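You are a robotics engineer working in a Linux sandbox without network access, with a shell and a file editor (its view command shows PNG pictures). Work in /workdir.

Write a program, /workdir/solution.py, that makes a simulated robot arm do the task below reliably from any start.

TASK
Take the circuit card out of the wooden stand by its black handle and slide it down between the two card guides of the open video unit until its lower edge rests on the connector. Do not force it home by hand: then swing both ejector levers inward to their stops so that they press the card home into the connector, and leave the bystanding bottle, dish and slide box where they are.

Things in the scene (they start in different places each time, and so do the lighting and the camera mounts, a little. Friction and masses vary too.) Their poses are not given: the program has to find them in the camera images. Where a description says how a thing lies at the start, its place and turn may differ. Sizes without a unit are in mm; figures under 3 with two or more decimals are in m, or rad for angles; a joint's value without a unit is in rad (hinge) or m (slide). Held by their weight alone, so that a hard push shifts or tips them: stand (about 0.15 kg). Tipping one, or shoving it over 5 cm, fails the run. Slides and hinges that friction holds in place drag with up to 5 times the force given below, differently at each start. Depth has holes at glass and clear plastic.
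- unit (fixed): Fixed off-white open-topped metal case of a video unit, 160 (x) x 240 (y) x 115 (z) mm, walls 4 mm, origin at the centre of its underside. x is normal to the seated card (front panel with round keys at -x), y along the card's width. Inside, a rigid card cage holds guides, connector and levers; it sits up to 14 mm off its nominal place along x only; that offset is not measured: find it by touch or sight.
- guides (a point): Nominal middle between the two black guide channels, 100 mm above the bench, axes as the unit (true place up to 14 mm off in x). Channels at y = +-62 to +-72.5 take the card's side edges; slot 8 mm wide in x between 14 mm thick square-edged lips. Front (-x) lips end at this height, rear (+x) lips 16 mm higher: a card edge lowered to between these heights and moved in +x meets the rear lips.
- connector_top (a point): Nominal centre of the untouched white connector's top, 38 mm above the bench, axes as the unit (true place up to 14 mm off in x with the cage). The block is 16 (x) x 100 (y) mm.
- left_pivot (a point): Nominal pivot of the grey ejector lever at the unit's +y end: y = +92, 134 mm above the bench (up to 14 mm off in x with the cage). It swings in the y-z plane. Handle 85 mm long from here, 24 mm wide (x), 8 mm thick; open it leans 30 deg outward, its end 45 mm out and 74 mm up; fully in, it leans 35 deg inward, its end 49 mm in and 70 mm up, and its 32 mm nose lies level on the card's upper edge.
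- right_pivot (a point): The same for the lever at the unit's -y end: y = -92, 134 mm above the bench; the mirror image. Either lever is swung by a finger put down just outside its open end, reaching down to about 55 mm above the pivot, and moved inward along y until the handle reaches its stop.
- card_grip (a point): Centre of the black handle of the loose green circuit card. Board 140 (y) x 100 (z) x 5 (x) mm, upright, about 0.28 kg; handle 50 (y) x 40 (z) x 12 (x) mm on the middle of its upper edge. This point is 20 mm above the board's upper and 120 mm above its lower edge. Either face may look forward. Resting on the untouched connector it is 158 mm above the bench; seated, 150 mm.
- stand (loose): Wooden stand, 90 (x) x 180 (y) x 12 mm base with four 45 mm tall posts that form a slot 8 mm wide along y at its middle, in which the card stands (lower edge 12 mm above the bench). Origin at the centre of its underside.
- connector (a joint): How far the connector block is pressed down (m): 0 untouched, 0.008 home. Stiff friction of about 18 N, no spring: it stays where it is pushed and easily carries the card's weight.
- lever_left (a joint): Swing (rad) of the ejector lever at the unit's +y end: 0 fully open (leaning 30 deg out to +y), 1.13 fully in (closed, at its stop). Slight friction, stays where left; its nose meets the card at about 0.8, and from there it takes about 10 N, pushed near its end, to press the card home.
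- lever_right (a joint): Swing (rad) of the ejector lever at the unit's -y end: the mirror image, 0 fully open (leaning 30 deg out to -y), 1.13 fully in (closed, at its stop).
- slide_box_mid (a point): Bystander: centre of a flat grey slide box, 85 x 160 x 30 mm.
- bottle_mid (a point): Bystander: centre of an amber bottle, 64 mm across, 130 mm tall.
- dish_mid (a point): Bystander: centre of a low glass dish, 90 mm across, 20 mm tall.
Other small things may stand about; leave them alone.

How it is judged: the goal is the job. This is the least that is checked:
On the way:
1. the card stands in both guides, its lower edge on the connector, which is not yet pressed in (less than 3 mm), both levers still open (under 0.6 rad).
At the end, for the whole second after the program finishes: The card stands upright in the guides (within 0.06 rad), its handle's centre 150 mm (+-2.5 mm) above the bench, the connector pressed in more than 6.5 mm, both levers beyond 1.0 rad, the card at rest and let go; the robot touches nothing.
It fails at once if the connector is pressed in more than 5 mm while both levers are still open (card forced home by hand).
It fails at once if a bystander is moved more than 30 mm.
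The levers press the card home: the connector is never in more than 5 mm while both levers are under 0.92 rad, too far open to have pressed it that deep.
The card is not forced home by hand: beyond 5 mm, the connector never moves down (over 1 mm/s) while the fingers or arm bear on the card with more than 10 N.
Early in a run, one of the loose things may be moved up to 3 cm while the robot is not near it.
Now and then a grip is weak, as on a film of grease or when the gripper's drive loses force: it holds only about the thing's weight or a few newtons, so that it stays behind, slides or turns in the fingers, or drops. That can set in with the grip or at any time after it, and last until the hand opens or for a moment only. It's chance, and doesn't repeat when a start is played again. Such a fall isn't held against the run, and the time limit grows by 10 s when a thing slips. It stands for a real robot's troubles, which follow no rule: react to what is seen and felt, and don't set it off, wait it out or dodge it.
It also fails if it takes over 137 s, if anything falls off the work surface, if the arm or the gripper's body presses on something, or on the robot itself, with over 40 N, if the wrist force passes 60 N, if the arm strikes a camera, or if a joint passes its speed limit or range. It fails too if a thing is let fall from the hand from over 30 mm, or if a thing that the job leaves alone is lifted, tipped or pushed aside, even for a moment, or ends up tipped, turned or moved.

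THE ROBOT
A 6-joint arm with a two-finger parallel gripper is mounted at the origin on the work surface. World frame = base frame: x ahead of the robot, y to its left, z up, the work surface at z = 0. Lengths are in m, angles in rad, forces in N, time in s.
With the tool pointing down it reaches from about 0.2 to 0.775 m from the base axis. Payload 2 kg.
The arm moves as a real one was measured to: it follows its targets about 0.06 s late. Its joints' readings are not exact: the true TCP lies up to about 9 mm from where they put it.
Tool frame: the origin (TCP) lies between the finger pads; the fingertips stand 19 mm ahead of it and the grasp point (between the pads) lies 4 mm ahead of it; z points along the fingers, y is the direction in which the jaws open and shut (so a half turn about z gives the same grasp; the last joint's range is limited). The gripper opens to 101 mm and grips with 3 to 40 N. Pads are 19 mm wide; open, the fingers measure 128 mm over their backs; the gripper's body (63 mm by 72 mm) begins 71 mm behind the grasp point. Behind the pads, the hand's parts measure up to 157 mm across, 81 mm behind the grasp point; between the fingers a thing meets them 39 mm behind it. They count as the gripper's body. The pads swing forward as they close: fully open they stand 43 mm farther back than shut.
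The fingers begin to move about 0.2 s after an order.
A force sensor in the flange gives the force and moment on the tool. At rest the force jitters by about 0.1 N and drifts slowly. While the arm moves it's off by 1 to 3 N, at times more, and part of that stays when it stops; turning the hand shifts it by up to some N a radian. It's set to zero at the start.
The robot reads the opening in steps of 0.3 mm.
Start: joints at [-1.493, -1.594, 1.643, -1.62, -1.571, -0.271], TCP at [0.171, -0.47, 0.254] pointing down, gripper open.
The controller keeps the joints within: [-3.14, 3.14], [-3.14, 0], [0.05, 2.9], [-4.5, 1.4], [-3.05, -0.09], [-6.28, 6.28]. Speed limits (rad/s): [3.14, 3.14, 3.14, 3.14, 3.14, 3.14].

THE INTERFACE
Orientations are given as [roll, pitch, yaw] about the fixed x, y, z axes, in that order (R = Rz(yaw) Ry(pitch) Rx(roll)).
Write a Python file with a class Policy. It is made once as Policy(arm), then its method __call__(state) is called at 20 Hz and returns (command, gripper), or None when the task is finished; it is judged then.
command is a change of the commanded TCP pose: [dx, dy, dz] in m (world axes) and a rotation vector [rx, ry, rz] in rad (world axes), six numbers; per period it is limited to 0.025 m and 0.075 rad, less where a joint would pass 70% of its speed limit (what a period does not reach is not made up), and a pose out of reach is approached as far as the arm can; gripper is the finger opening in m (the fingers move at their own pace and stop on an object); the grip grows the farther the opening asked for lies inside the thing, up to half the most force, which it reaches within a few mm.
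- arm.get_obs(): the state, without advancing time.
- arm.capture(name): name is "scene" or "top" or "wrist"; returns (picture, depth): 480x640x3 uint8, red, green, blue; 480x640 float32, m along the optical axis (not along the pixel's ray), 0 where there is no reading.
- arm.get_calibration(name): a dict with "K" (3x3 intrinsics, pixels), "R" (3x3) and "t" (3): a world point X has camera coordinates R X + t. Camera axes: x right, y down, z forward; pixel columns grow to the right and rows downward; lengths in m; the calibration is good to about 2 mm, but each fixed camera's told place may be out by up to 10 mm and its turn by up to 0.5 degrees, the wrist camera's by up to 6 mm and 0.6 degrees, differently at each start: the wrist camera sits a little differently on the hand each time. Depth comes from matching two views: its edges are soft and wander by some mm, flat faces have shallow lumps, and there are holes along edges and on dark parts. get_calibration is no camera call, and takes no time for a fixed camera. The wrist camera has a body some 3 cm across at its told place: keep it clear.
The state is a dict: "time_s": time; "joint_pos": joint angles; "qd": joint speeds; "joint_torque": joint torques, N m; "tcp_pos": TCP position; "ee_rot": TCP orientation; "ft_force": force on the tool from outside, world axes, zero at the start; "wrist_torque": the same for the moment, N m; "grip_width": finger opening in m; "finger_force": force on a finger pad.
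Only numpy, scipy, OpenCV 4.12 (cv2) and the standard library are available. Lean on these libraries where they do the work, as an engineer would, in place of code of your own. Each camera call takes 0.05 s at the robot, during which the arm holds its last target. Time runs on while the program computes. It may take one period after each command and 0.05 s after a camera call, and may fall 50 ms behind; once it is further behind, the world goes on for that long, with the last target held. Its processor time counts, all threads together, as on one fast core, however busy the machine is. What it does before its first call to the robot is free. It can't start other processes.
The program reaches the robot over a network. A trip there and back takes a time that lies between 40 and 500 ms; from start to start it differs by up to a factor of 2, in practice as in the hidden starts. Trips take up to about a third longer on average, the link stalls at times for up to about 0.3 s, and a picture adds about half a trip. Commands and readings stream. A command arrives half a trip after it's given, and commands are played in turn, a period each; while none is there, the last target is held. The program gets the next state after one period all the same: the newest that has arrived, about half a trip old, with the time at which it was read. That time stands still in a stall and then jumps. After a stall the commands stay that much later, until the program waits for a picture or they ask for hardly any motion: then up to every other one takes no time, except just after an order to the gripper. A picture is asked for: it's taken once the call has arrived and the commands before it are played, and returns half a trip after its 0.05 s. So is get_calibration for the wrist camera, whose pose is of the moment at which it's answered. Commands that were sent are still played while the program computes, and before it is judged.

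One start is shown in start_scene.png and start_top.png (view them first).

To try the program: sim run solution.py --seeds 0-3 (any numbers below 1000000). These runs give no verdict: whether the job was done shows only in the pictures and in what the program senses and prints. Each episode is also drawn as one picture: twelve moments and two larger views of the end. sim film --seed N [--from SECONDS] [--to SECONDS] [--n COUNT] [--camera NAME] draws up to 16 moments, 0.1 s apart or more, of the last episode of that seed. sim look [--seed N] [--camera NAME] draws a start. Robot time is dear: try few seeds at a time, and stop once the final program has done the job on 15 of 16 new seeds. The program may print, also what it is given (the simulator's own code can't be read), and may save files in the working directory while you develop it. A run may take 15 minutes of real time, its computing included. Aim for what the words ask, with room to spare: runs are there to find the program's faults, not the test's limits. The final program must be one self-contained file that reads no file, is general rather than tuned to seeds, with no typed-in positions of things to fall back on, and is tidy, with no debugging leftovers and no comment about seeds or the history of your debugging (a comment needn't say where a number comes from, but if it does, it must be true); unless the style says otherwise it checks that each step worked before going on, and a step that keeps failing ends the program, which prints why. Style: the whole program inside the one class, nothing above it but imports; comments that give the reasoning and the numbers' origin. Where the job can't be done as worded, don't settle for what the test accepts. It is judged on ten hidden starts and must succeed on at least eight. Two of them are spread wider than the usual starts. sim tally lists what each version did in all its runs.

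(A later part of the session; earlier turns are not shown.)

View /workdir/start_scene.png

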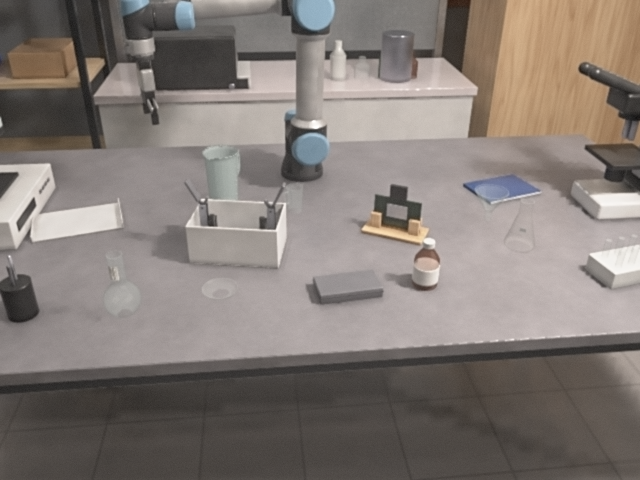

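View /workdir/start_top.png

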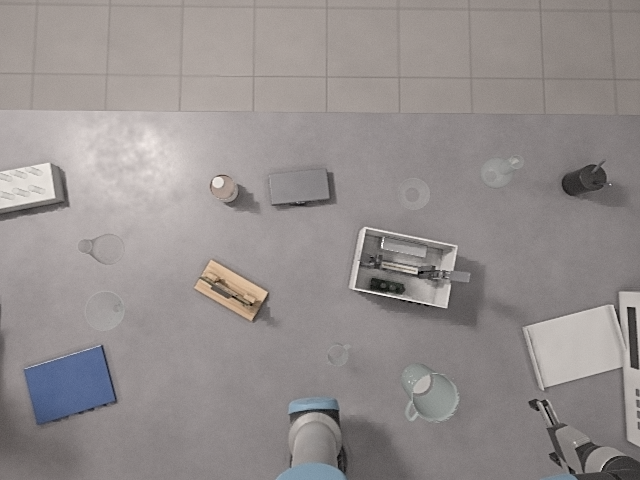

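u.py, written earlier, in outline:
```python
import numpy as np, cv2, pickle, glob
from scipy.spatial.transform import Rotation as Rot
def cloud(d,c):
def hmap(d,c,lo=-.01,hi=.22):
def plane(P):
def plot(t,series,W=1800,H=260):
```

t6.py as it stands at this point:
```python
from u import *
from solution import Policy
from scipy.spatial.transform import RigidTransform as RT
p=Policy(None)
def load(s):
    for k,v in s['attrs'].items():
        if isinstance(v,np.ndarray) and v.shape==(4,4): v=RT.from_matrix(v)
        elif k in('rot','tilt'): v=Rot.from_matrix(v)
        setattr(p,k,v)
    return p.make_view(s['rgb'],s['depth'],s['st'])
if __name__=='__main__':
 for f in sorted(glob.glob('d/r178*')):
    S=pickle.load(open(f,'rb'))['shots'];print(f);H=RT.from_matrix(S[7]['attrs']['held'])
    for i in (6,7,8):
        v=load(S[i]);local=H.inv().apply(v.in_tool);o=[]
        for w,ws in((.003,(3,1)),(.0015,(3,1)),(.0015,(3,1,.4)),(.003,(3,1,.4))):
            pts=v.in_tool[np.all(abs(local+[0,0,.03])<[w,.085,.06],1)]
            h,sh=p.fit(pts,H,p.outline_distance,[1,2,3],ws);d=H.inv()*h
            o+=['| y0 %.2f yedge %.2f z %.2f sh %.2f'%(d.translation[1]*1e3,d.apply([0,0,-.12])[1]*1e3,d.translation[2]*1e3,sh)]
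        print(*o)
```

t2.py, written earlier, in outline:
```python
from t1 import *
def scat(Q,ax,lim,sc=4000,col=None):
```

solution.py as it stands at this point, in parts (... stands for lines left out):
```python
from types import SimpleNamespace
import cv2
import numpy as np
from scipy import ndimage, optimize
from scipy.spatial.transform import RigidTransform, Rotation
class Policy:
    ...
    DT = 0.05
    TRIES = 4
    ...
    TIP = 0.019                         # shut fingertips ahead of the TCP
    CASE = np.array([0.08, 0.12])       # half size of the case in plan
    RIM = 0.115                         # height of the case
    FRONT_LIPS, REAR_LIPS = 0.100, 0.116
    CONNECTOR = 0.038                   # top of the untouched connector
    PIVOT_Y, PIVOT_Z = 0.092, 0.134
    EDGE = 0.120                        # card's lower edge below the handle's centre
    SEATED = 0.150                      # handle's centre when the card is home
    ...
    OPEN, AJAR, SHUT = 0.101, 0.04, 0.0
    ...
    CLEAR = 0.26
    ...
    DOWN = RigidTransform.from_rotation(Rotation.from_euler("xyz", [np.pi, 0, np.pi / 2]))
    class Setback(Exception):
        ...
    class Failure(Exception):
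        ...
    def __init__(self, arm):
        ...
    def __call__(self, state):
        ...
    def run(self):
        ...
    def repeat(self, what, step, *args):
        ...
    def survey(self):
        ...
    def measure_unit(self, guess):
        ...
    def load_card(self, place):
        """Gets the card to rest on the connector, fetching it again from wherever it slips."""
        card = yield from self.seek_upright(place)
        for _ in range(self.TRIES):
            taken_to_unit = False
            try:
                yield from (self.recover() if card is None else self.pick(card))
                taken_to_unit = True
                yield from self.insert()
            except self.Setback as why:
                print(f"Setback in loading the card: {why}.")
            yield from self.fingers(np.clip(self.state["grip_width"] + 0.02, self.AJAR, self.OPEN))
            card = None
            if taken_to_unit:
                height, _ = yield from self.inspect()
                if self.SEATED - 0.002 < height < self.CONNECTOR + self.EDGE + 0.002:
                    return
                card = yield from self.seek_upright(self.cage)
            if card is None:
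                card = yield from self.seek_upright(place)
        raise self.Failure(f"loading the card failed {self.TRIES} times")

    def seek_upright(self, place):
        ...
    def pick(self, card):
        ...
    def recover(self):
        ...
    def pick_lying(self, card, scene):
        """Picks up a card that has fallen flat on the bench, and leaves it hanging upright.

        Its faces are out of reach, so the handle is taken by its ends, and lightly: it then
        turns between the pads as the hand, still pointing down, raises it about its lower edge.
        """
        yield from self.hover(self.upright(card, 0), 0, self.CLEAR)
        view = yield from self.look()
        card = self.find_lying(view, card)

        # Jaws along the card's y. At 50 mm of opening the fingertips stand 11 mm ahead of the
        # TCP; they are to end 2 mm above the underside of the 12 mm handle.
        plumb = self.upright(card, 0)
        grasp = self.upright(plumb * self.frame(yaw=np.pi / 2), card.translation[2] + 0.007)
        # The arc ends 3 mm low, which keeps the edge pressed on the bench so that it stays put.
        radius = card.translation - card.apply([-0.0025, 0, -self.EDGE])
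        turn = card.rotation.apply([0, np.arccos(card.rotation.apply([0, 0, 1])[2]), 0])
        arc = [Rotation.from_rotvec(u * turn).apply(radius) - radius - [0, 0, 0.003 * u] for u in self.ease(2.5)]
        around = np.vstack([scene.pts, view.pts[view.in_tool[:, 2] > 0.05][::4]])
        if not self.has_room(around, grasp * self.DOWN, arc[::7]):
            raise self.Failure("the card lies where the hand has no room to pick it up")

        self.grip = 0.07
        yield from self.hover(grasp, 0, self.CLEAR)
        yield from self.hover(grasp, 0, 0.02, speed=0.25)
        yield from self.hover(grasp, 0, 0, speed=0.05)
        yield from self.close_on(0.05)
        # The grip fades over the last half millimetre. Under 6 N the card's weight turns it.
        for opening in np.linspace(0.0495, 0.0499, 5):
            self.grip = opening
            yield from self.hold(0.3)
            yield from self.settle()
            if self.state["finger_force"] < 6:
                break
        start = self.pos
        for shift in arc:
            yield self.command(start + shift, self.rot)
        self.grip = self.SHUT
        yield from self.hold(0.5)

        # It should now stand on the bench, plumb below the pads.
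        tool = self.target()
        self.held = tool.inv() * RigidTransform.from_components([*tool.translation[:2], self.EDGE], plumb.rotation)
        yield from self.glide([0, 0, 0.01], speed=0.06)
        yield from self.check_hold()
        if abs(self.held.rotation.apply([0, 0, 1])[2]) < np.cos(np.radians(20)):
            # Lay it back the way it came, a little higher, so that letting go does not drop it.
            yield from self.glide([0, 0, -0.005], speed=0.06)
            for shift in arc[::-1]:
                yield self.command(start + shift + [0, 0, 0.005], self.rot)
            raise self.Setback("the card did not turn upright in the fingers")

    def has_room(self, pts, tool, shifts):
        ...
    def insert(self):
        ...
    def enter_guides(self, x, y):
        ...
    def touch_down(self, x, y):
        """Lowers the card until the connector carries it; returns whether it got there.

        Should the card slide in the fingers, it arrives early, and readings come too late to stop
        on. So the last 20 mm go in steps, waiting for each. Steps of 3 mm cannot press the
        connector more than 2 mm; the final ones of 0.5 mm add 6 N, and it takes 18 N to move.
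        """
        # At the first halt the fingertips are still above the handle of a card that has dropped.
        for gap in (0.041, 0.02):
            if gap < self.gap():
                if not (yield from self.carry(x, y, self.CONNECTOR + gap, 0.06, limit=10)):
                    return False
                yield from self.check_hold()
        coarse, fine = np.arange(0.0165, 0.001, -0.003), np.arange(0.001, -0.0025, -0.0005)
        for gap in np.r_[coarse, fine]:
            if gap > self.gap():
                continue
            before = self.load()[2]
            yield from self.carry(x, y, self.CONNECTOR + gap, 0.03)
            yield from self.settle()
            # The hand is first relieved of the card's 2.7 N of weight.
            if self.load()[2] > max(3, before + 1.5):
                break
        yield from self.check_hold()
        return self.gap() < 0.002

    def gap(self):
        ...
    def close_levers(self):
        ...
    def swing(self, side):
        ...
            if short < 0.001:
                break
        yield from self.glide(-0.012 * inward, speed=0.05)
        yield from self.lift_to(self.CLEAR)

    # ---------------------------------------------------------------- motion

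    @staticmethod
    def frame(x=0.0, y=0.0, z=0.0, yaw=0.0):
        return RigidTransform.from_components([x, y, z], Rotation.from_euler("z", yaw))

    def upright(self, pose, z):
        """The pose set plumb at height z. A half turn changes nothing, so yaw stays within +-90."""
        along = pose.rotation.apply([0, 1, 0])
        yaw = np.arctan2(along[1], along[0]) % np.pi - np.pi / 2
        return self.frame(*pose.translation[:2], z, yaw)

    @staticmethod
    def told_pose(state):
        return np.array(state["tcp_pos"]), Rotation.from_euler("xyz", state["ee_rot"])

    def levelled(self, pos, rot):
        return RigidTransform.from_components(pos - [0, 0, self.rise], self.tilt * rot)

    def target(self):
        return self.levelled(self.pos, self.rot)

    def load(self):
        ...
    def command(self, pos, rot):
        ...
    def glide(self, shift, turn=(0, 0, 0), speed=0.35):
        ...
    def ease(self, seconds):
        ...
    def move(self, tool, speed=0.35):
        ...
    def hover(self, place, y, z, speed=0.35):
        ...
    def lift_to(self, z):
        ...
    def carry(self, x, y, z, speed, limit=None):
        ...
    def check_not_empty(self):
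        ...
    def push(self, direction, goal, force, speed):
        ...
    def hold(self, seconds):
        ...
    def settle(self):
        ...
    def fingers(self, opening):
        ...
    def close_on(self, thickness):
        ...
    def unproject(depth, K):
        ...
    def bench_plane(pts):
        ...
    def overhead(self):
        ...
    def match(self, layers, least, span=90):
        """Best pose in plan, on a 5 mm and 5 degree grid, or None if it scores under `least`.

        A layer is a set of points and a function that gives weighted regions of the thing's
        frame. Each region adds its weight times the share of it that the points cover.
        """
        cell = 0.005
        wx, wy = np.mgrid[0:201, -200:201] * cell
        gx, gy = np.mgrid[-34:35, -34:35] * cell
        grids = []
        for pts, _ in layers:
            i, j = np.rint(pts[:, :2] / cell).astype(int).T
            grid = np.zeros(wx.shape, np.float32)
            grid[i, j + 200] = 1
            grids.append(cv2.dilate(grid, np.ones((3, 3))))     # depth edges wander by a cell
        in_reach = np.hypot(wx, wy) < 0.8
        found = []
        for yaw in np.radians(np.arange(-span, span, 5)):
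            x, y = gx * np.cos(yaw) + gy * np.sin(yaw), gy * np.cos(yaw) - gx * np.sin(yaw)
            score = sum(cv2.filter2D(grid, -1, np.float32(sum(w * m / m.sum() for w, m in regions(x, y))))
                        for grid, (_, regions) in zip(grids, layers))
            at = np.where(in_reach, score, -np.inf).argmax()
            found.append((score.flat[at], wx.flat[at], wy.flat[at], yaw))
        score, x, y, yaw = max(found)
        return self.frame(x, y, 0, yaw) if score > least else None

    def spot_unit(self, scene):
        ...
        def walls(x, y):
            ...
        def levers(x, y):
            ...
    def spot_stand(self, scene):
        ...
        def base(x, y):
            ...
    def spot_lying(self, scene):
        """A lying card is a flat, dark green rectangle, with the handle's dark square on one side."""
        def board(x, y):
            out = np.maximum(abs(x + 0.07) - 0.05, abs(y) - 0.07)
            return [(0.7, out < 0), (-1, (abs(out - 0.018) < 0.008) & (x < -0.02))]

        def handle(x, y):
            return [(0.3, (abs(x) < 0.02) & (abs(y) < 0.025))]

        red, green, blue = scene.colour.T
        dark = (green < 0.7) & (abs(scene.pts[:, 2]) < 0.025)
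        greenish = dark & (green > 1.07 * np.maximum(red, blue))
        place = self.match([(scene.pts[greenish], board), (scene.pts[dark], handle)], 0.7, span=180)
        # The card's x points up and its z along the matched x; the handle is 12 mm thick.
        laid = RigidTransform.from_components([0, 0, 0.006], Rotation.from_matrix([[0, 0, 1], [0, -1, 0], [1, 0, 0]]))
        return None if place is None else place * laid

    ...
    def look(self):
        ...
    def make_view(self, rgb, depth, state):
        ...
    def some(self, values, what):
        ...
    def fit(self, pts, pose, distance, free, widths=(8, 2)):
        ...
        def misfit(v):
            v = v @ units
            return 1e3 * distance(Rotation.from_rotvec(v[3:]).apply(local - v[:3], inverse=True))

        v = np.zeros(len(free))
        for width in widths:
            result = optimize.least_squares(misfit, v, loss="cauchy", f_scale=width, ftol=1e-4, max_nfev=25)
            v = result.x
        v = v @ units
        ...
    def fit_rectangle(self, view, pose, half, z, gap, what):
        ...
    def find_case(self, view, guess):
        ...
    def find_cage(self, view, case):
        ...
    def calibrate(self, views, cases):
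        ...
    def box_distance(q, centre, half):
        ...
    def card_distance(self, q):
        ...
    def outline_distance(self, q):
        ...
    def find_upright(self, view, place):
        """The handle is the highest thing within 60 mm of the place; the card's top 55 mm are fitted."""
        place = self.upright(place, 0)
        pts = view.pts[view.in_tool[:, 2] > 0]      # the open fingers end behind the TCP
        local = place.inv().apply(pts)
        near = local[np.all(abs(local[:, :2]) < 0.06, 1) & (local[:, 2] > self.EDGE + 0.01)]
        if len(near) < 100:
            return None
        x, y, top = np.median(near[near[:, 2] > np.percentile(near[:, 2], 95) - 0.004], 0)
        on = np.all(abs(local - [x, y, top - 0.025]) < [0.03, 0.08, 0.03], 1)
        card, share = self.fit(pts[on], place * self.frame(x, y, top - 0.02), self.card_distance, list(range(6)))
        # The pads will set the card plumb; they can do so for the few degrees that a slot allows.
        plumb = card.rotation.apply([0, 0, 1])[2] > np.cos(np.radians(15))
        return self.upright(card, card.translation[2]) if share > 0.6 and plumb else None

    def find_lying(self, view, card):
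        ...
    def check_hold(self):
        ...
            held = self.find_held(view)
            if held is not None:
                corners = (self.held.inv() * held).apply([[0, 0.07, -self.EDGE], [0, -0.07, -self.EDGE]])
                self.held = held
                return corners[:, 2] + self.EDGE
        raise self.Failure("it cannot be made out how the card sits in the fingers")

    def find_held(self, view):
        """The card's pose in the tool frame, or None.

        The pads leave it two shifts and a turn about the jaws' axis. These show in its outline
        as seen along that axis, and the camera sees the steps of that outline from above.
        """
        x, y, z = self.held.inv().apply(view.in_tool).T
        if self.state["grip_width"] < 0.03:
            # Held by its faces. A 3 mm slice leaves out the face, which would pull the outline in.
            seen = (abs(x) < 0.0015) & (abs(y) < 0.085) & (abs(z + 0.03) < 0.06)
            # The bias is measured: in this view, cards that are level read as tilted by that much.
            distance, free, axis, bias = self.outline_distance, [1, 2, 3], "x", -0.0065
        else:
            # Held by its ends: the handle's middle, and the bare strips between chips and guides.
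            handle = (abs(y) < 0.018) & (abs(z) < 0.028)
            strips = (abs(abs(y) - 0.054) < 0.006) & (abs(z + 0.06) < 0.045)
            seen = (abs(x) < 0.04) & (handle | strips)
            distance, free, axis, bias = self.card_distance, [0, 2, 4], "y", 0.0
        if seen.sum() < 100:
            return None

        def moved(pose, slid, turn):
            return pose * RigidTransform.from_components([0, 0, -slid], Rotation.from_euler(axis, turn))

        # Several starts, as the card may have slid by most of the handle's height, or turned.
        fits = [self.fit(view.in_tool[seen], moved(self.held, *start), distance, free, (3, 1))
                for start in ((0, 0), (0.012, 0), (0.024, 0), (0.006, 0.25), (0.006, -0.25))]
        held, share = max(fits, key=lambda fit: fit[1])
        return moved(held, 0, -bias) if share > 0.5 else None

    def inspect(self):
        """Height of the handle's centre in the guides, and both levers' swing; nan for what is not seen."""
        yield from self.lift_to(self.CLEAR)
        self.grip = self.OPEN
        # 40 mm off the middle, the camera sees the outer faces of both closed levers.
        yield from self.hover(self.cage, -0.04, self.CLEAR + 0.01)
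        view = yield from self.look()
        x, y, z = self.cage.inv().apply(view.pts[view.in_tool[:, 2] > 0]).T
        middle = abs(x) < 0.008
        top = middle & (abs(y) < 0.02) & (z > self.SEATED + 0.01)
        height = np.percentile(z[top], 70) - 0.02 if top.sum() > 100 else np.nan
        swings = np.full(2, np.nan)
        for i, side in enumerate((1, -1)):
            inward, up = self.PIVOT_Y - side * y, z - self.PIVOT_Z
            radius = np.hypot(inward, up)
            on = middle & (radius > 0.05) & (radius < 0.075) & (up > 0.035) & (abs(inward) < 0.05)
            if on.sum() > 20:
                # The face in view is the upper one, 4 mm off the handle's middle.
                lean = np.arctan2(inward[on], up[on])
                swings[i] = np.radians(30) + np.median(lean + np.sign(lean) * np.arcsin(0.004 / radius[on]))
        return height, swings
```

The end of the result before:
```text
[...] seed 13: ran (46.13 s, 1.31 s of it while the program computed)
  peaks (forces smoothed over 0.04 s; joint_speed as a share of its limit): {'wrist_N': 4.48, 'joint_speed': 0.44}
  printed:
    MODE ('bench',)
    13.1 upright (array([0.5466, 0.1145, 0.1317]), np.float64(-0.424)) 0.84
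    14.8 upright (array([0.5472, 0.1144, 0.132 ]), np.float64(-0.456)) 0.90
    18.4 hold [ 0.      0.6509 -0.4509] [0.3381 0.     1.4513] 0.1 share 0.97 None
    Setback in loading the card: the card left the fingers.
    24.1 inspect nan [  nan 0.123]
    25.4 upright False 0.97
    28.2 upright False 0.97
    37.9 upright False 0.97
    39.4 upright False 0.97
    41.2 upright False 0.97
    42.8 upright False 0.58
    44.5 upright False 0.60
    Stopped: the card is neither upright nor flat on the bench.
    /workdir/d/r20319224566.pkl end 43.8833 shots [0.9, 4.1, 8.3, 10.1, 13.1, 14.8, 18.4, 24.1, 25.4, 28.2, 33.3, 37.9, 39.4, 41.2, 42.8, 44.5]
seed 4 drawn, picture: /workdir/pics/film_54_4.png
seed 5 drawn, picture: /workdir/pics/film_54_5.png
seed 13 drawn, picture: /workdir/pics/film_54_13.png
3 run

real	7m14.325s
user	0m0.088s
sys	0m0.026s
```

```bash
cd /workdir; python3 -c "
from u import *
r=[]
for f in ['d/r20296055408.pkl','d/r20587595686.pkl','d/r20319224566.pkl']:
  s=[s for s in pickle.load(open(f,'rb'))['shots'] if s['cam']=='top'][1]
  r.append(cv2.resize(s['rgb'][130:380,190:490,::-1],None,fx=2,fy=2))
cv2.imwrite('m2.png',np.hstack(r))
L=pickle.load(open('d/r20587595686.pkl','rb'))['log']
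for l in L[::4]:
  if 41<l[0]['time_s']<50: print('%.2f %.4f cmd %.4f ff %.1f'%(l[0]['time_s'],l[0]['grip_width'],l[2],l[0]['finger_force']),l[0]['ft_force'].round(1),l[0]['tcp_pos'][2].round(4))
"
```

View /workdir/m2.png

```text
41.08 0.0700 cmd 0.0000 ff 0.0 [ 3.1 -3.1  1.2] 0.0339
41.22 0.0700 cmd 0.0000 ff 0.0 [ 3.1 -2.4 -0.1] 0.0272
42.00 0.0494 cmd 0.0495 ff 18.6 [ 2.9 -2.8  4.7] 0.023
42.20 0.0494 cmd 0.0495 ff 18.6 [ 2.2 -2.7  4.5] 0.0231
42.77 0.0494 cmd 0.0496 ff 18.6 [ 2.7 -2.8  4.7] 0.0231
42.98 0.0499 cmd 0.0496 ff 11.4 [ 3.3 -2.6  2.7] 0.023
43.17 0.0499 cmd 0.0497 ff 11.4 [ 3.3 -3.   3. ] 0.023
43.77 0.0499 cmd 0.0497 ff 10.2 [ 3.7 -2.6  2.7] 0.023
43.97 0.0499 cmd 0.0497 ff 10.2 [ 3.4 -3.1  2.6] 0.023
44.58 0.0499 cmd 0.0498 ff 9.1 [ 3.5 -3.   2.5] 0.023
44.77 0.0499 cmd 0.0498 ff 9.1 [ 3.6 -3.   2.5] 0.023
45.42 0.0499 cmd 0.0499 ff 8.0 [ 3.8 -2.9  2.3] 0.0229
45.64 0.0499 cmd 0.0499 ff 8.0 [ 3.7 -2.9  2.3] 0.0229
46.21 0.0502 cmd 0.0499 ff 6.9 [ 3.9 -3.   1.7] 0.0229
46.33 0.0502 cmd 0.0499 ff 6.9 [ 3.9 -3.   2. ] 0.0229
46.61 0.0502 cmd 0.0499 ff 6.8 [ 3.8 -3.1 -1.1] 0.0232
46.81 0.0502 cmd 0.0499 ff 6.5 [ 3.6 -3.1 -1.8] 0.028
47.01 0.0502 cmd 0.0499 ff 5.6 [ 3.3 -3.6 -2.7] 0.0378
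47.21 0.0502 cmd 0.0499 ff 4.6 [ 3.3 -3.  -4.1] 0.0508
47.42 0.0499 cmd 0.0499 ff 3.7 [ 3.7 -1.8 -2.1] 0.0681
47.61 0.0499 cmd 0.0499 ff 3.0 [ 3.1 -2.8 -1.9] 0.086
47.82 0.0499 cmd 0.0499 ff 2.7 [ 3.9 -3.6 -1.6] 0.1043
47.97 0.0499 cmd 0.0499 ff 2.8 [ 4.9 -2.9 -1.4] 0.115
48.22 0.0499 cmd 0.0499 ff 3.1 [ 4.2 -3.2 -0.7] 0.1287
48.37 0.0499 cmd 0.0499 ff 3.3 [ 4.2 -3.6 -1.2] 0.1345
48.58 0.0499 cmd 0.0499 ff 3.5 [ 3.  -3.5 -0.8] 0.139
48.73 0.0499 cmd 0.0000 ff 3.5 [ 4.1 -3.2 -1.9] 0.1403
49.00 0.0499 cmd 0.0000 ff 3.5 [ 3.3 -3.2 -1.6] 0.1406
49.20 0.0499 cmd 0.0000 ff 3.5 [ 3.8 -3.4 -1.7] 0.1405
49.40 0.0491 cmd 0.0000 ff 21.7 [ 3.5 -3.2 -2.3] 0.1404
49.62 0.0491 cmd 0.0000 ff 21.8 [ 3.3 -3.4 -2.5] 0.1405
```

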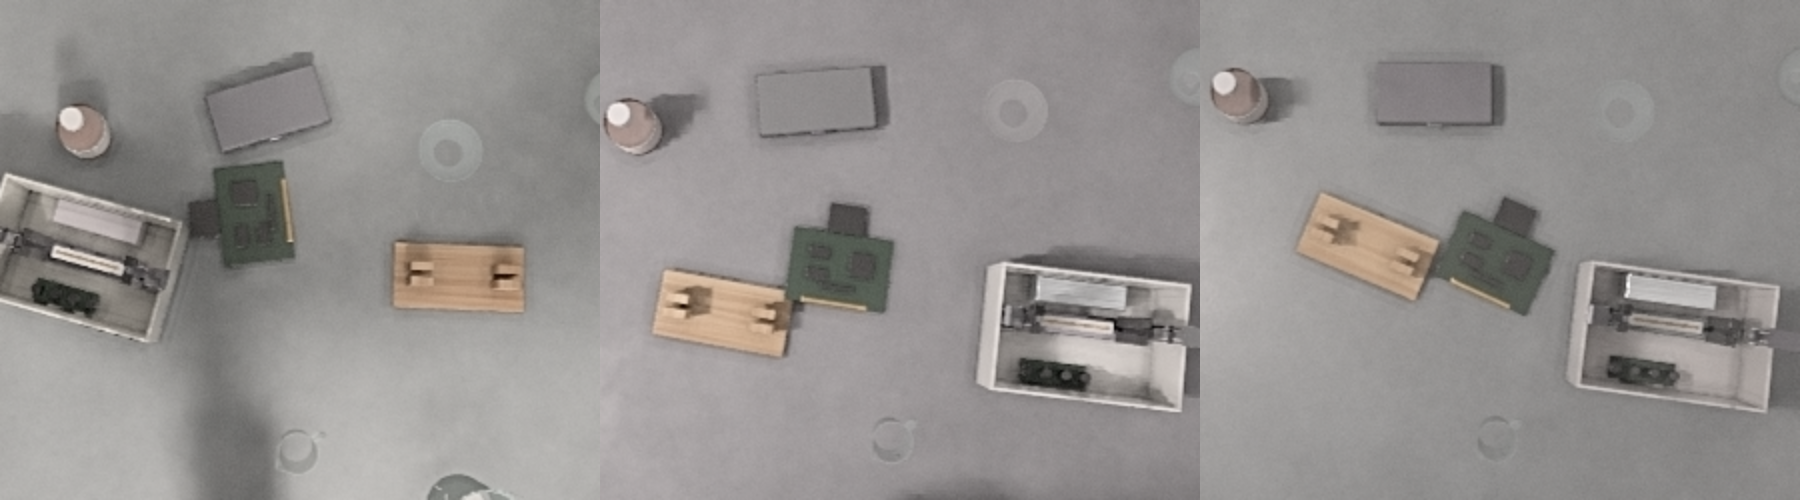

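```bash
cd /workdir; cat > t8.py <<'E'
from u import *
import itertools
src=open('solution.py').read().replace('        return self.frame(x, y, 0, yaw) if score > least','        self.sc=score\n        return self.frame(x, y, 0, yaw) if score > least')
T=[]
for f in sorted(glob.glob('d/r*.pkl')):
    try: S=[s for s in pickle.load(open(f,'rb'))['shots'] if s['cam']=='top']
    except Exception: continue
    if len(S)>1: T+=[(f,S[1])]
    elif f[5] in '068': T+=[(f+'-',S[0])]
class A:
    def capture(s,n): return cur['rgb'],cur['depth']
    def get_calibration(s,n): return cur['cal']
P=[]
for dk,g in ((.7,1.07),(.8,1.07),(.8,1.04),(.85,1.03)):
    ns={};exec(src.replace('green < 0.7',f'green < {dk}').replace('1.07 * np',f'{g} * np'),ns);p=ns['Policy'](None);p.arm=A();P.append(p)
for f,cur in T:
    sc=P[0].overhead();print(f,[(p.spot_lying(sc),'%.2f'%p.sc)[1] for p in P])
E
python3 t8.py
```

```text
d/r16810852509.pkl- ['0.30', '0.30', '0.32', '0.41']
d/r16892007071.pkl- ['0.49', '0.50', '0.53', '0.54']
d/r16897527119.pkl- ['0.39', '0.40', '0.45', '0.49']
d/r17036008270.pkl- ['0.42', '0.42', '0.47', '0.48']
d/r17038866594.pkl- ['0.30', '0.30', '0.30', '0.33']
d/r17041907168.pkl- ['0.42', '0.42', '0.47', '0.49']
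d/r17222760495.pkl ['0.49', '0.49', '0.53', '0.54']
d/r17231224324.pkl ['0.90', '0.90', '0.98', '0.96']
d/r17232340494.pkl ['0.42', '0.43', '0.46', '0.50']
d/r17244484418.pkl ['0.47', '0.47', '0.50', '0.51']
d/r17844213369.pkl- ['0.51', '0.52', '0.54', '0.61']
d/r17850593068.pkl- ['0.30', '0.30', '0.35', '0.41']
d/r17853181916.pkl- ['0.30', '0.30', '0.32', '0.41']
d/r17855232823.pkl- ['0.30', '0.30', '0.42', '0.46']
d/r17989547467.pkl ['0.93', '0.93', '0.96', '0.96']
d/r18653380423.pkl ['0.87', '0.87', '0.92', '0.91']
d/r18653819980.pkl ['0.93', '0.94', '0.93', '0.93']
d/r18666466210.pkl ['0.90', '0.90', '0.97', '0.97']
d/r18869789080.pkl ['0.86', '0.86', '0.96', '0.96']
d/r18985260936.pkl ['0.89', '0.91', '0.92', '0.92']
d/r19008912853.pkl ['0.90', '0.90', '0.96', '0.95']
d/r19620953996.pkl- ['0.30', '0.30', '0.36', '0.42']
d/r19822021727.pkl ['0.43', '0.44', '0.49', '0.50']
d/r19897699942.pkl- ['0.40', '0.41', '0.44', '0.46']
d/r20296055408.pkl ['0.89', '0.89', '0.95', '0.95']
d/r20319224566.pkl ['0.46', '0.46', '0.94', '0.97']
d/r20587595686.pkl ['0.98', '0.98', '0.99', '0.98']
```

```bash
cd /workdir; python3 - <<'E'
s=open('solution.py').read()
def rep(a,b):
    global s
    assert s.count(a)==1,a
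    s=s.replace(a,b)
rep('green < 0.7','green < 0.8');rep('1.07 * np','1.04 * np')
rep('''        # The pads will set the card plumb; they can do so for the few degrees that a slot allows.
        plumb = card.rotation.apply([0, 0, 1])[2] > np.cos(np.radians(15))
        return self.upright(card, card.translation[2]) if share > 0.6 and plumb else None''','''        # A lever can fit by a share of 0.6, the card fits by about 0.8 or more. The closing pads
        # set right the few degrees of lean that a slot allows.
        plumb = card.rotation.apply([0, 0, 1])[2] > np.cos(np.radians(15))
        return self.upright(card, card.translation[2]) if share > 0.7 and plumb else None''')
rep('''        if abs(self.held.rotation.apply([0, 0, 1])[2]) < np.cos(np.radians(20)):
''','''        # What it lacks of plumb is made up by tilting the hand, which has room for 30 degrees.
        if abs(self.held.rotation.apply([0, 0, 1])[2]) < np.cos(np.radians(30)):
''')
open('solution.py','w').write(s)
E
cat solution.py trace.txt fault.txt wrap.txt > dev.py; time sim run dev.py --seeds 5,13 > o.txt; grep -v 'upright ' o.txt
```

```text
seed 5: ran (69.18 s, 1.73 s of it while the program computed)
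  peaks (forces smoothed over 0.04 s; joint_speed as a share of its limit): {'wrist_N': 45.96, 'joint_speed': 0.44}
  printed:
    MODE ('bench',)
    18.3 hold [ 0.      0.5772 -0.1501] [ 0.5202 -0.      1.1501] 0.0 share 0.94 None
    Setback in loading the card: the card left the fingers.
    23.9 inspect nan [   nan 0.1068]
    37.0 refit [0.5884 0.018  0.0088] [ 0.9932 -0.1101 -0.0381] [-0.1119 -0.9925 -0.049 ] 0.65
    50.2 hold [-36.7001  -0.      11.8994] [-5.857   0.     10.6683] 20.8 share 0.87 None
    54.4 hold [-1.1202 -0.     -0.1312] [-5.6042  0.     10.7164] 21.2 share 0.89 None
    The card caught on its way down; trying again beside that spot.
    57.5 hold [-1.1471  0.      2.2464] [-6.5383  0.      8.6766] 21.8 share 0.87 [-0.2  0.2 -1.3]
    The card caught on its way down; trying again beside that spot.
    60.0 hold [-2.2564  0.      1.3132] [-7.1206  0.      7.5203] 22.9 share 0.77 [-0.3  0.3  0.4]
    The card caught on its way down; trying again beside that spot.
    62.8 hold [-3.1622 -0.      0.7639] [-7.4055  0.      6.8567] 24.5 share 0.71 [-0.3 -0.3  0. ]
    The card caught on its way down; trying again beside that spot.
    65.5 hold [0.1404 0.     0.5645] [-7.7562  0.      6.396 ] 24.4 share 0.65 [ 1.2 -0.   0. ]
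    The card caught on its way down; trying again beside that spot.
    Stopped: the card does not go down the guides.
    /workdir/d/r21077382437.pkl end 67.4 shots [1.0, 4.1, 8.3, 10.0, 13.3, 14.9, 18.3, 23.9, 25.2, 28.1, 33.0, 37.0, 50.2, 54.4, 57.5, 60.0, 62.8, 65.5]
seed 13: ran (99.64 s, 2.19 s of it while the program computed)
  peaks (forces smoothed over 0.04 s; joint_speed as a share of its limit): {'wrist_N': 45.28, 'joint_speed': 0.45}
  printed:
    MODE ('bench',)
    18.4 hold [-0.      0.2211 -0.4049] [ 0.1316 -0.      1.4049] 0.0 share 0.97 None
    Setback in loading the card: the card left the fingers.
    24.1 inspect nan [   nan 0.1213]
    37.2 refit [ 0.5917 -0.101   0.0062] [ 0.834  -0.5515 -0.0172] [-0.5514 -0.8342  0.0101] 0.65
    50.7 hold [ 8.2864  0.     25.3024] [  1.6069   0.     -15.1217] 4.7 share 0.64 None
    54.6 hold [-2.5346 -0.     13.3189] [ -1.0514   0.     -28.5405] 1.7 share 0.73 None
    The card caught on its way down; trying again beside that spot.
    58.9 hold [-2.3528  0.      0.5715] [ -7.5794   0.     -28.9789] 2.5 share 0.84 [-0.6  0.2 -0.6]
    61.7 hold [-5.7876 -0.      0.129 ] [ -9.3457   0.     -28.7915] 6.1 share 0.82 [-3.5  0.2  1.2]
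    63.1 hold [-5.6353 -0.      0.0782] [-10.9774   0.     -28.4717] 9.6 share 0.80 [-9.4  1.1  4.3]
    64.7 hold [-4.613   0.     -7.3699] [-10.4798   0.     -20.9587] 12.2 share 0.71 [-8.6  9.  45.6]
    67.4 hold [ -6.1509   0.     -19.6079] [-5.2523  0.     -1.9185] 14.6 share 0.94 [-6.4  8.7 46.6]
    67.4 touch -0.0123 True [-6.4  8.7 46.6]
    71.9 inspect 0.1501 [   nan 0.1194]
    82.8 push -0.0018 [ -1.7 -23.5  -4. ]
    95.3 push -0.0018 [ 1.2 22.5  5.5]
    98.0 inspect 0.1501 [1.1288 1.1089]
    Done: the card is home and both levers are at their stops.
    /workdir/d/r21185711458.pkl end 97.325 shots [0.9, 4.1, 8.3, 10.0, 13.1, 14.8, 18.4, 24.1, 25.7, 28.4, 33.5, 37.2, 50.7, 54.6, 58.9, 61.7, 63.1, 64.7, 67.4, 71.9, 98.0]
seed 5 drawn, picture: /workdir/pics/film_56_5.png
seed 13 drawn, picture: /workdir/pics/film_56_13.png
2 run

real	6m6.358s
user	0m0.112s
sys	0m0.021s
```

```bash
cd /workdir; cat > t9.py <<'E'
from t6 import *
from t2 import scat
cols=[]
for f,ids in (('d/r21185711458.pkl',[12,13]),('d/r21077382437.pkl',[12,13,15]),('d/r19008912853.pkl',[12]),('d/r18985260936.pkl',[12])):
  S=pickle.load(open(f,'rb'))['shots']
  for i in ids:
    v=load(S[i]);T=v.in_tool;d=S[i]['depth'];col=S[i]['rgb'][(d>0)&(p.depth_scale*d*(d<.8)>0)][:,::-1]
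    h=abs(T[:,1])<.018;s=abs(abs(T[:,1])-.054)<.006;col=np.where(h[:,None],[0,0,200],[200,0,0]);m=h|s
    cols.append(np.vstack([S[i]['rgb'][60:400,200:470,::-1],scat(T[m]*[1,1,-1],(0,2),((-.0375,.03),(-.14,.05)),4000,col[m])[:,:270]]))
cv2.imwrite('m.png',np.hstack(cols))
E
python3 t9.py
```

View /workdir/m.png

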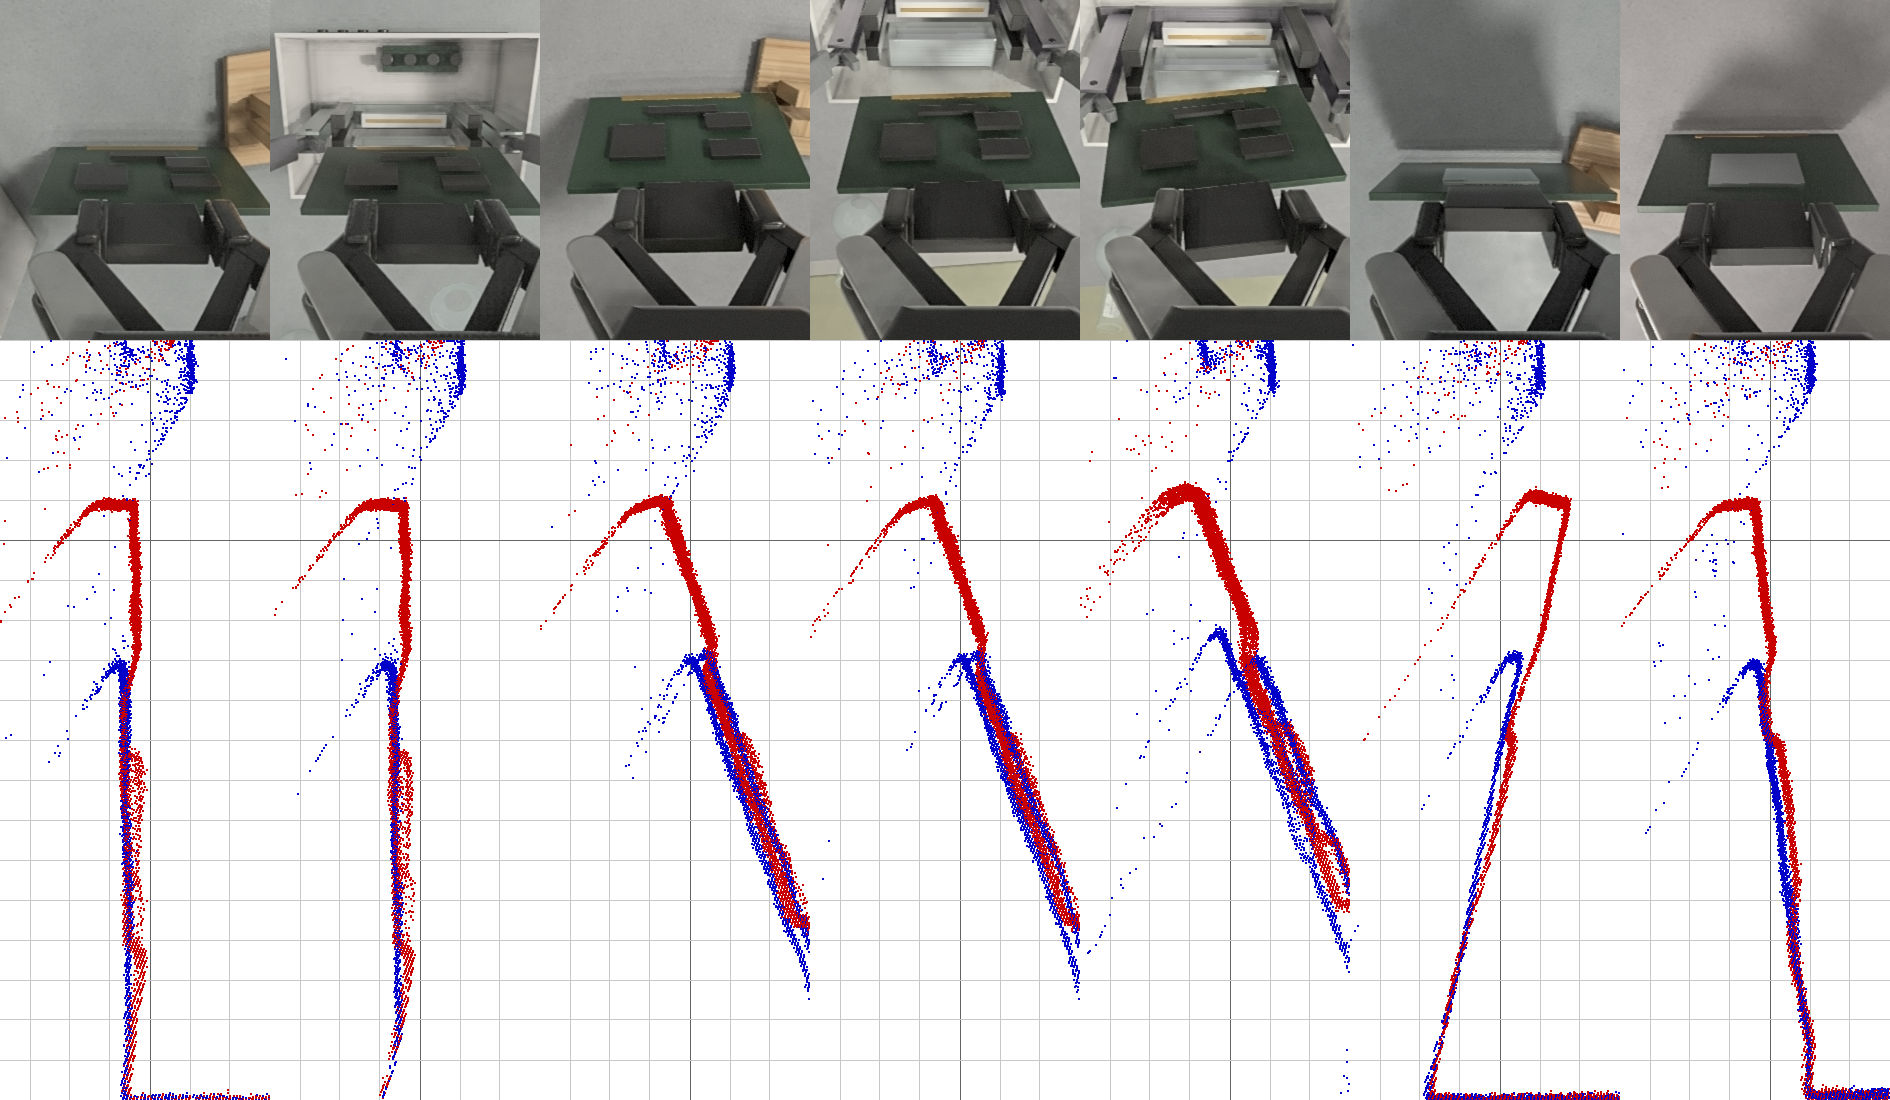

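```bash
cd /workdir; python3 - <<'E'
s=open('solution.py').read()
def rep(a,b):
    global s
    assert s.count(a)==1,a
    s=s.replace(a,b)
a=s.index('    def find_held(');b=s.index('    def inspect(')
s=s[:a]+'''    def find_held(self, view):
        """The card's pose in the tool frame, or None. Each fit is tried from several starts."""
        x, y, z = self.held.inv().apply(view.in_tool).T
        if self.state["grip_width"] < 0.03:
            # Held by its faces, the card can only slide and turn in its own plane, and the camera
            # sees the steps of its outline. A 3 mm slice leaves out the face, which would pull
            # that outline in. The bias is measured: level cards read as tilted by that much.
            seen = (abs(x) < 0.0015) & (abs(y) < 0.085) & (abs(z + 0.03) < 0.06)
            distance, free, bias = self.outline_distance, [1, 2, 3], -0.0065
            starts = [(0, 0, -slid, turn, 0, 0)
                      for slid, turn in ((0, 0), (0.012, 0), (0.024, 0), (0.006, 0.25), (0.006, -0.25))]
        else:
            # Held by its narrow ends it may be askew as well, and is only centred. The camera
            # sees the handle's middle, and the bare strips of board between chips and guides.
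            handle = (abs(y) < 0.018) & (abs(z) < 0.028)
            strips = (abs(abs(y) - 0.054) < 0.006) & (abs(z + 0.055) < 0.045)
            seen = (abs(x) < 0.04) & (handle | strips)
            distance, free, bias = self.card_distance, [0, 2, 3, 4, 5], 0.0
            starts = [(shift, 0, -0.004, 0, turn, 0) for shift in (-0.008, 0, 0.008) for turn in (-0.3, 0, 0.3)]
        if seen.sum() < 100:
            return None
        fits = [self.fit(view.in_tool[seen], self.held * self.offset(start), distance, free, (3, 1))
                for start in starts]
        # Nothing pushes the card more than a few mm into the hand: a fit that says so is wrong.
        fits = [(pose, share) for pose, share in fits if (self.held.inv() * pose).translation[2] < 0.008]
        held, share = max(fits, key=lambda fit: fit[1], default=(None, 0))
        return held * self.offset([0, 0, 0, -bias, 0, 0]) if share > 0.65 else None

'''+s[b:]
rep('''    def upright(self, pose, z):''','''    @staticmethod
    def offset(v):
        """Pose from three shifts and a rotation vector."""
        return RigidTransform.from_components(v[:3], Rotation.from_rotvec(v[3:]))

    def upright(self, pose, z):''')
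rep('''        v = v @ units
        return pose * RigidTransform.from_components(v[:3], Rotation.from_rotvec(v[3:])), np.mean(abs(result.fun) < 1.5)''','''        return pose * self.offset(v @ units), np.mean(abs(result.fun) < 1.5)''')
rep('''            if gap > self.gap():
                continue
            before = self.load()[2]
''','''            before = self.load()[2]
            if before > 8:
                break
            if gap > self.gap():
                continue
''')
rep("        return self.gap() < 0.002\n","        return self.gap() < 0.002\n")
rep('''                if self.SEATED - 0.002 < height < self.CONNECTOR + self.EDGE + 0.002:
                    return
''','''                pressed = self.CONNECTOR + self.EDGE - height
                if 0.005 < pressed < 0.01:
                    raise self.Failure("the card has gone home without the levers")
                if -0.002 < pressed <= 0.005:
                    return
''')
open('solution.py','w').write(s)
E
cat > t10.py <<'E'
from t6 import *
import time
sh=[];f0=p.fit
def fit(*a):
    r=f0(*a);sh.append(r[1]);return r
p.fit=fit
for f,ids in (('d/r21185711458.pkl',range(12,19)),('d/r21077382437.pkl',range(12,18)),('d/r19008912853.pkl',range(12,16)),('d/r18985260936.pkl',range(12,16)),('d/r20114711223.pkl',range(6,18)),('d/r19224906785.pkl',range(6,10))):
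  S=pickle.load(open(f,'rb'))['shots'];H=None;print(f)
  for i in ids:
    v=load(S[i]);p.state=S[i]['st']
    if H is not None: p.held=H
    sh.clear();t=time.time();h=p.find_held(v)
    if h is None: print(i,None,np.array(sh));continue
    H=h;print(i,(h.translation*1e3).round(1),(h.apply([0,0,-.12])*1e3).round(1),np.degrees((h.rotation).as_euler('xyz')).round(1),np.array(sh).round(2),'%.2f'%(time.time()-t))
E
python3 t10.py
```

```text
d/r21185711458.pkl
12 [-9.7  0.  11.2] [ -7.2   0.  131.1] [-180.    -1.2  179.9] [0.64 0.63 0.64 0.64 0.64 0.64 0.97 0.97 0.97] 1.07
13 [-9.8  0.  11.2] [ -7.7   0.7 131.1] [-179.7   -1.   179.9] [0.6  0.6  0.88 0.96 0.96 0.96 0.88 0.96 0.88] 0.76
14 [-9.7  0.  11.2] [ -7.6   0.5 131.2] [-179.7   -1.   179.8] [0.61 0.61 0.96 0.96 0.96 0.96 0.96 0.96 0.96] 0.67
15 [-8.9 -0.  11.4] [  0.8   0.1 131. ] [-180.    -4.6 -180. ] [0.64 0.65 0.96 0.96 0.96 0.82 0.96 0.96 0.96] 0.54
16 [-8.1 -0.  11.6] [  9.    0.3 130.4] [-179.9   -8.2 -180. ] [0.66 0.66 0.97 0.97 0.97 0.81 0.97 0.97 0.97] 0.49
17 [-5.1 -0.   3.5] [ 20.1   0.5 120.8] [-179.8  -12.1 -179.9] [0.69 0.97 0.97 0.97 0.97 0.97 0.97 0.97 0.97] 0.52
18 [-5.2 -0.  -1.9] [ 24.9   0.3 114.3] [-179.8  -14.5 -180. ] [0.67 0.67 0.98 0.98 0.98 0.98 0.98 0.87 0.98] 0.60
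d/r21077382437.pkl
12 [-6.1  0.  10.6] [ 33.1  -0.  124.1] [-179.3  -19.   177.9] [0.62 0.62 0.62 0.62 0.62 0.97 0.62 0.97 0.97] 0.76
13 [-5.9 -0.  10.7] [ 34.   -0.3 123.9] [-179.4  -19.4  177.8] [0.68 0.68 0.92 0.97 0.97 0.97 0.97 0.97 0.97] 0.63
14 [-6.7  0.   9. ] [ 34.3  -7.6 121.5] [177.4 -20.2 176.9] [0.67 0.65 0.88 0.96 0.96 0.96 0.96 0.96 0.88] 0.68
15 [-7.   0.1  8.2] [ 35.4 -10.9 119.9] [176.1 -21.1 176.1] [0.67 0.67 0.89 0.96 0.96 0.96 0.96 0.96 0.96] 0.59
16 [-7.2  0.1  7.6] [ 37.  -13.3 118.3] [175.3 -22.2 175.4] [0.66 0.65 0.89 0.97 0.97 0.97 0.97 0.89 0.97] 0.64
17 [-7.5  0.2  7.2] [ 36.4 -14.8 117.9] [174.7 -22.1 175. ] [0.66 0.66 0.89 0.97 0.97 0.97 0.89 0.97 0.9 ] 0.64
d/r19008912853.pkl
12 [ 6.9 -0.   9.2] [-17.8  -0.3 126.6] [-179.9  -11.9    0.1] [0.88 0.95 0.88 0.95 0.88 0.95 0.95 0.88 0.95] 0.53
13 [6.9 0.  9.1] [-18.2  -0.1 126.4] [-179.9  -12.1    0. ] [0.93 0.95 0.93 0.95 0.95 0.95 0.93 0.93 0.95] 0.56
14 [7.  0.  9.1] [-18.   -0.1 126.4] [180.  -12.    0.1] [0.95 0.95 0.93 0.95 0.95 0.95 0.93 0.93 0.95] 0.53
15 [7.  0.  9.2] [-18.3   0.2 126.5] [179.9 -12.2   0.1] [0.94 0.94 0.93 0.94 0.94 0.94 0.93 0.93 0.94] 0.50
d/r18985260936.pkl
12 [-7.7  0.  11.3] [  7.   -0.2 130.4] [-179.9    7.1    0.1] [0.92 0.97 0.97 0.92 0.61 0.63 0.6  0.61 0.61] 0.85
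13 [-7.1 -0.  16.6] [  6.7  -0.1 135.9] [-180.     6.6   -0. ] [0.98 0.98 0.98 0.98 0.98 0.98 0.98 0.63 0.62] 0.65
14 [-7.  -0.  16.8] [  6.6  -0.4 136. ] [-179.8    6.5   -0.1] [0.97 0.97 0.91 0.97 0.97 0.97 0.91 0.6  0.6 ] 0.56
15 [-7.1 -0.  16.6] [  6.6  -0.4 135.8] [-179.8    6.6   -0.1] [0.96 0.96 0.88 0.96 0.96 0.96 0.89 0.59 0.6 ] 0.52
d/r20114711223.pkl
6 [-0.2  0.   1.3] [  0.3  -0.  121.3] [-179.8    0.    90. ] [0.94 0.94 0.94 0.94 0.94] 0.18
7 [-0.3  0.   1.3] [ -0.1  -0.  121.3] [-179.9   -0.    90. ] [0.93 0.93 0.93 0.93 0.93] 0.18
8 [ 0.  -0.   1.3] [  2.9  -0.  121.3] [-178.6   -0.    90. ] [0.88 0.88 0.88 0.88 0.88] 0.23
9 [-0.  -0.   1.4] [  1.9  -0.  121.4] [-179.1    0.    90. ] [0.93 0.93 0.93 0.93 0.93] 0.20
10 [-0.1 -0.   1.2] [  3.8  -0.  121.2] [-178.1   -0.    90. ] [0.89 0.89 0.89 0.89 0.89] 0.21
11 [ 0.1 -0.   1.3] [  3.2  -0.  121.3] [-178.5    0.    90. ] [0.91 0.91 0.91 0.91 0.91] 0.19
12 [-0.1 -0.   1.2] [  4.5  -0.  121.1] [-177.8    0.    90. ] [0.84 0.84 0.84 0.84 0.84] 0.28
13 [-0.1 -0.   1.2] [  2.1  -0.  121.2] [-178.9    0.    90. ] [0.91 0.91 0.91 0.91 0.91] 0.35
14 [-0.  -0.   1.3] [  3.1  -0.  121.3] [-178.5   -0.    90. ] [0.87 0.87 0.87 0.87 0.87] 0.28
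15 [ 0.1 -0.   1.3] [  3.1  -0.  121.3] [-178.6    0.    90. ] [0.86 0.86 0.86 0.86 0.86] 0.43
16 [-0.1 -0.   1.3] [  2.9  -0.  121.3] [-178.5    0.    90. ] [0.84 0.84 0.84 0.84 0.84] 0.27
17 [ 0.1 -0.   1.3] [  3.6  -0.  121.2] [-178.3    0.    90. ] [0.8 0.8 0.8 0.8 0.8] 0.17
d/r19224906785.pkl
6 [ 0.4 -0.   1.5] [  0.4  -0.  121.5] [180.   0.  90.] [0.83 0.83 0.83 0.83 0.83] 0.27
7 [ 0.1 -0.   5.4] [ -0.2  -0.  125.4] [179.8   0.   90. ] [0.83 0.83 0.83 0.83 0.83] 0.21
8 [ 0.4 -0.   5.5] [  0.5  -0.  125.5] [-179.9    0.    90. ] [0.81 0.81 0.81 0.81 0.81] 0.18
9 [ 2.3 -0.  16.8] [  2.   -0.  136.8] [179.9   0.   90. ] [0.74 0.74 0.74 0.74 0.74] 0.27
```

```bash
cd /workdir; python3 - <<'E'
s=open('solution.py').read()
def rep(a,b):
    global s
    assert s.count(a)==1,a
    s=s.replace(a,b)
rep("distance, free, bias = self.outline_distance, [1, 2, 3], -0.0065","distance, free, least, bias = self.outline_distance, [1, 2, 3], 0.6, -0.0065")
rep("distance, free, bias = self.card_distance, [0, 2, 3, 4, 5], 0.0","distance, free, least, bias = self.card_distance, [0, 2, 3, 4, 5], 0.85, 0.0")
rep("if share > 0.65 else None","if share > least else None")
rep('''                if 0.005 < pressed < 0.01:
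                    raise self.Failure("the card has gone home without the levers")
                if -0.002 < pressed <= 0.005:
                    return
''','''                if -0.002 < pressed < 0.01:
                    if pressed > 0.003:
                        print(f"Warning: the connector went in by {1e3 * pressed:.0f} mm without the levers.")
                    return
''')
open('solution.py','w').write(s)
E
cat solution.py trace.txt fault.txt wrap.txt > dev.py; time sim run dev.py --seeds 5,13 > o.txt; grep -v 'upright ' o.txt
```

```text
seed 5: ran (101.96 s, 2.42 s of it while the program computed)
  peaks (forces smoothed over 0.04 s; joint_speed as a share of its limit): {'wrist_N': 25.87, 'joint_speed': 0.45}
  printed:
    MODE ('bench',)
    18.3 hold [-0.      0.2711 -0.1301] [0.384  0.     1.1302] 0.1 share 0.94 None
    Setback in loading the card: the card left the fingers.
    23.9 inspect nan [   nan 0.1058]
    37.0 refit [ 0.5699 -0.0015  0.0092] [ 0.9485 -0.3149 -0.0337] [-0.3162 -0.9477 -0.0429] 0.62
    50.2 hold [-25.4714   1.1155   9.3678] [-7.4817  0.      9.8461] 15.9 share 0.97 None
    54.4 hold [-0.618   0.2954 -0.007 ] [-7.3341 -0.0065  9.8126] 16.2 share 0.97 None
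    57.6 hold [-0.1268  0.354   0.0668] [-7.4262 -0.004   9.7704] 16.3 share 0.98 [-0.1  0.4 -0.3]
    59.1 hold [ 0.0478 -0.2992 -0.07  ] [-7.3573 -0.0051  9.8237] 16.2 share 0.97 [-0.6  0.1 -0.3]
    60.7 hold [-0.1219 -0.3508 -0.0437] [-7.3558 -0.0041  9.8694] 16.3 share 0.97 [-1. -0.  0.]
    69.2 hold [-0.472   0.2163  0.1026] [-7.3232 -0.0077  9.7539] 16.5 share 0.97 [-0.6  1.1  5.1]
    69.2 touch -0.0007 True [-0.6  1.1  5.1]
    73.5 inspect 0.1580 [   nan 0.1095]
    85.4 push -0.0017 [ -1.5 -23.8  -4.6]
    97.6 push -0.0018 [ 1.2 23.1  2. ]
    100.4 inspect 0.1504 [1.1308 1.1172]
    Done: the card is home and both levers are at their stops.
    /workdir/d/r21608833274.pkl end 99.6667 shots [1.0, 4.0, 8.2, 9.9, 13.2, 14.8, 18.3, 23.9, 25.2, 28.1, 33.1, 37.0, 50.2, 54.4, 57.6, 59.1, 60.7, 69.2, 73.5, 100.4]
seed 13: ran (104.27 s, 2.57 s of it while the program computed)
  peaks (forces smoothed over 0.04 s; joint_speed as a share of its limit): {'wrist_N': 25.52, 'joint_speed': 0.45}
  printed:
    MODE ('bench',)
    18.4 hold [ 0.     0.878 -0.311] [ 0.4146 -0.      1.3119] 0.2 share 0.97 None
    Setback in loading the card: the card left the fingers.
    24.1 inspect nan [  nan 0.122]
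    37.2 refit [ 0.6087 -0.0862  0.0083] [ 0.8995 -0.4351 -0.0393] [-0.4366 -0.8987 -0.0418] 0.61
    50.7 hold [-29.8417   0.5423  10.7835] [-7.4265 -0.      9.5862] 18.1 share 0.97 None
    54.8 hold [-0.6551 -0.6313  0.1551] [-7.3928 -0.0064  9.4152] 18.3 share 0.97 None
    58.2 hold [ 0.0262 -1.2424 -0.0013] [-7.3568 -0.0088  9.4114] 18.3 share 0.97 [ 0.4 -0.2  0.1]
    59.7 hold [-0.3404  1.2592 -0.1026] [-7.4322 -0.0023  9.5523] 18.5 share 0.98 [ 0.3 -0.1 -0.1]
    61.3 hold [-0.0654  0.5464  0.1286] [-7.4294 -0.0052  9.417 ] 18.6 share 0.97 [ 0.2 -0.3  0.2]
    70.0 hold [-0.2715  0.3118  0.024 ] [-7.3633 -0.0105  9.3701] 18.7 share 0.97 [-0.2  0.2  3.7]
    70.0 touch -0.0005 True [-0.2  0.2  3.7]
    74.6 inspect 0.1582 [   nan 0.1188]
    87.1 push -0.0017 [ -2.6 -22.1  -4.4]
    99.9 push -0.0017 [ 1.8 23.8  3. ]
    102.6 inspect 0.1504 [1.1269 1.1073]
    Done: the card is home and both levers are at their stops.
    /workdir/d/r21629573446.pkl end 101.9333 shots [0.9, 4.1, 8.4, 10.2, 13.2, 14.9, 18.4, 24.1, 25.4, 28.2, 33.3, 37.2, 50.7, 54.8, 58.2, 59.7, 61.3, 70.0, 74.6, 102.6]
seed 5 drawn, picture: /workdir/pics/film_58_5.png
seed 13 drawn, picture: /workdir/pics/film_58_13.png
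2 run

real	6m5.559s
user	0m0.081s
sys	0m0.032s
```

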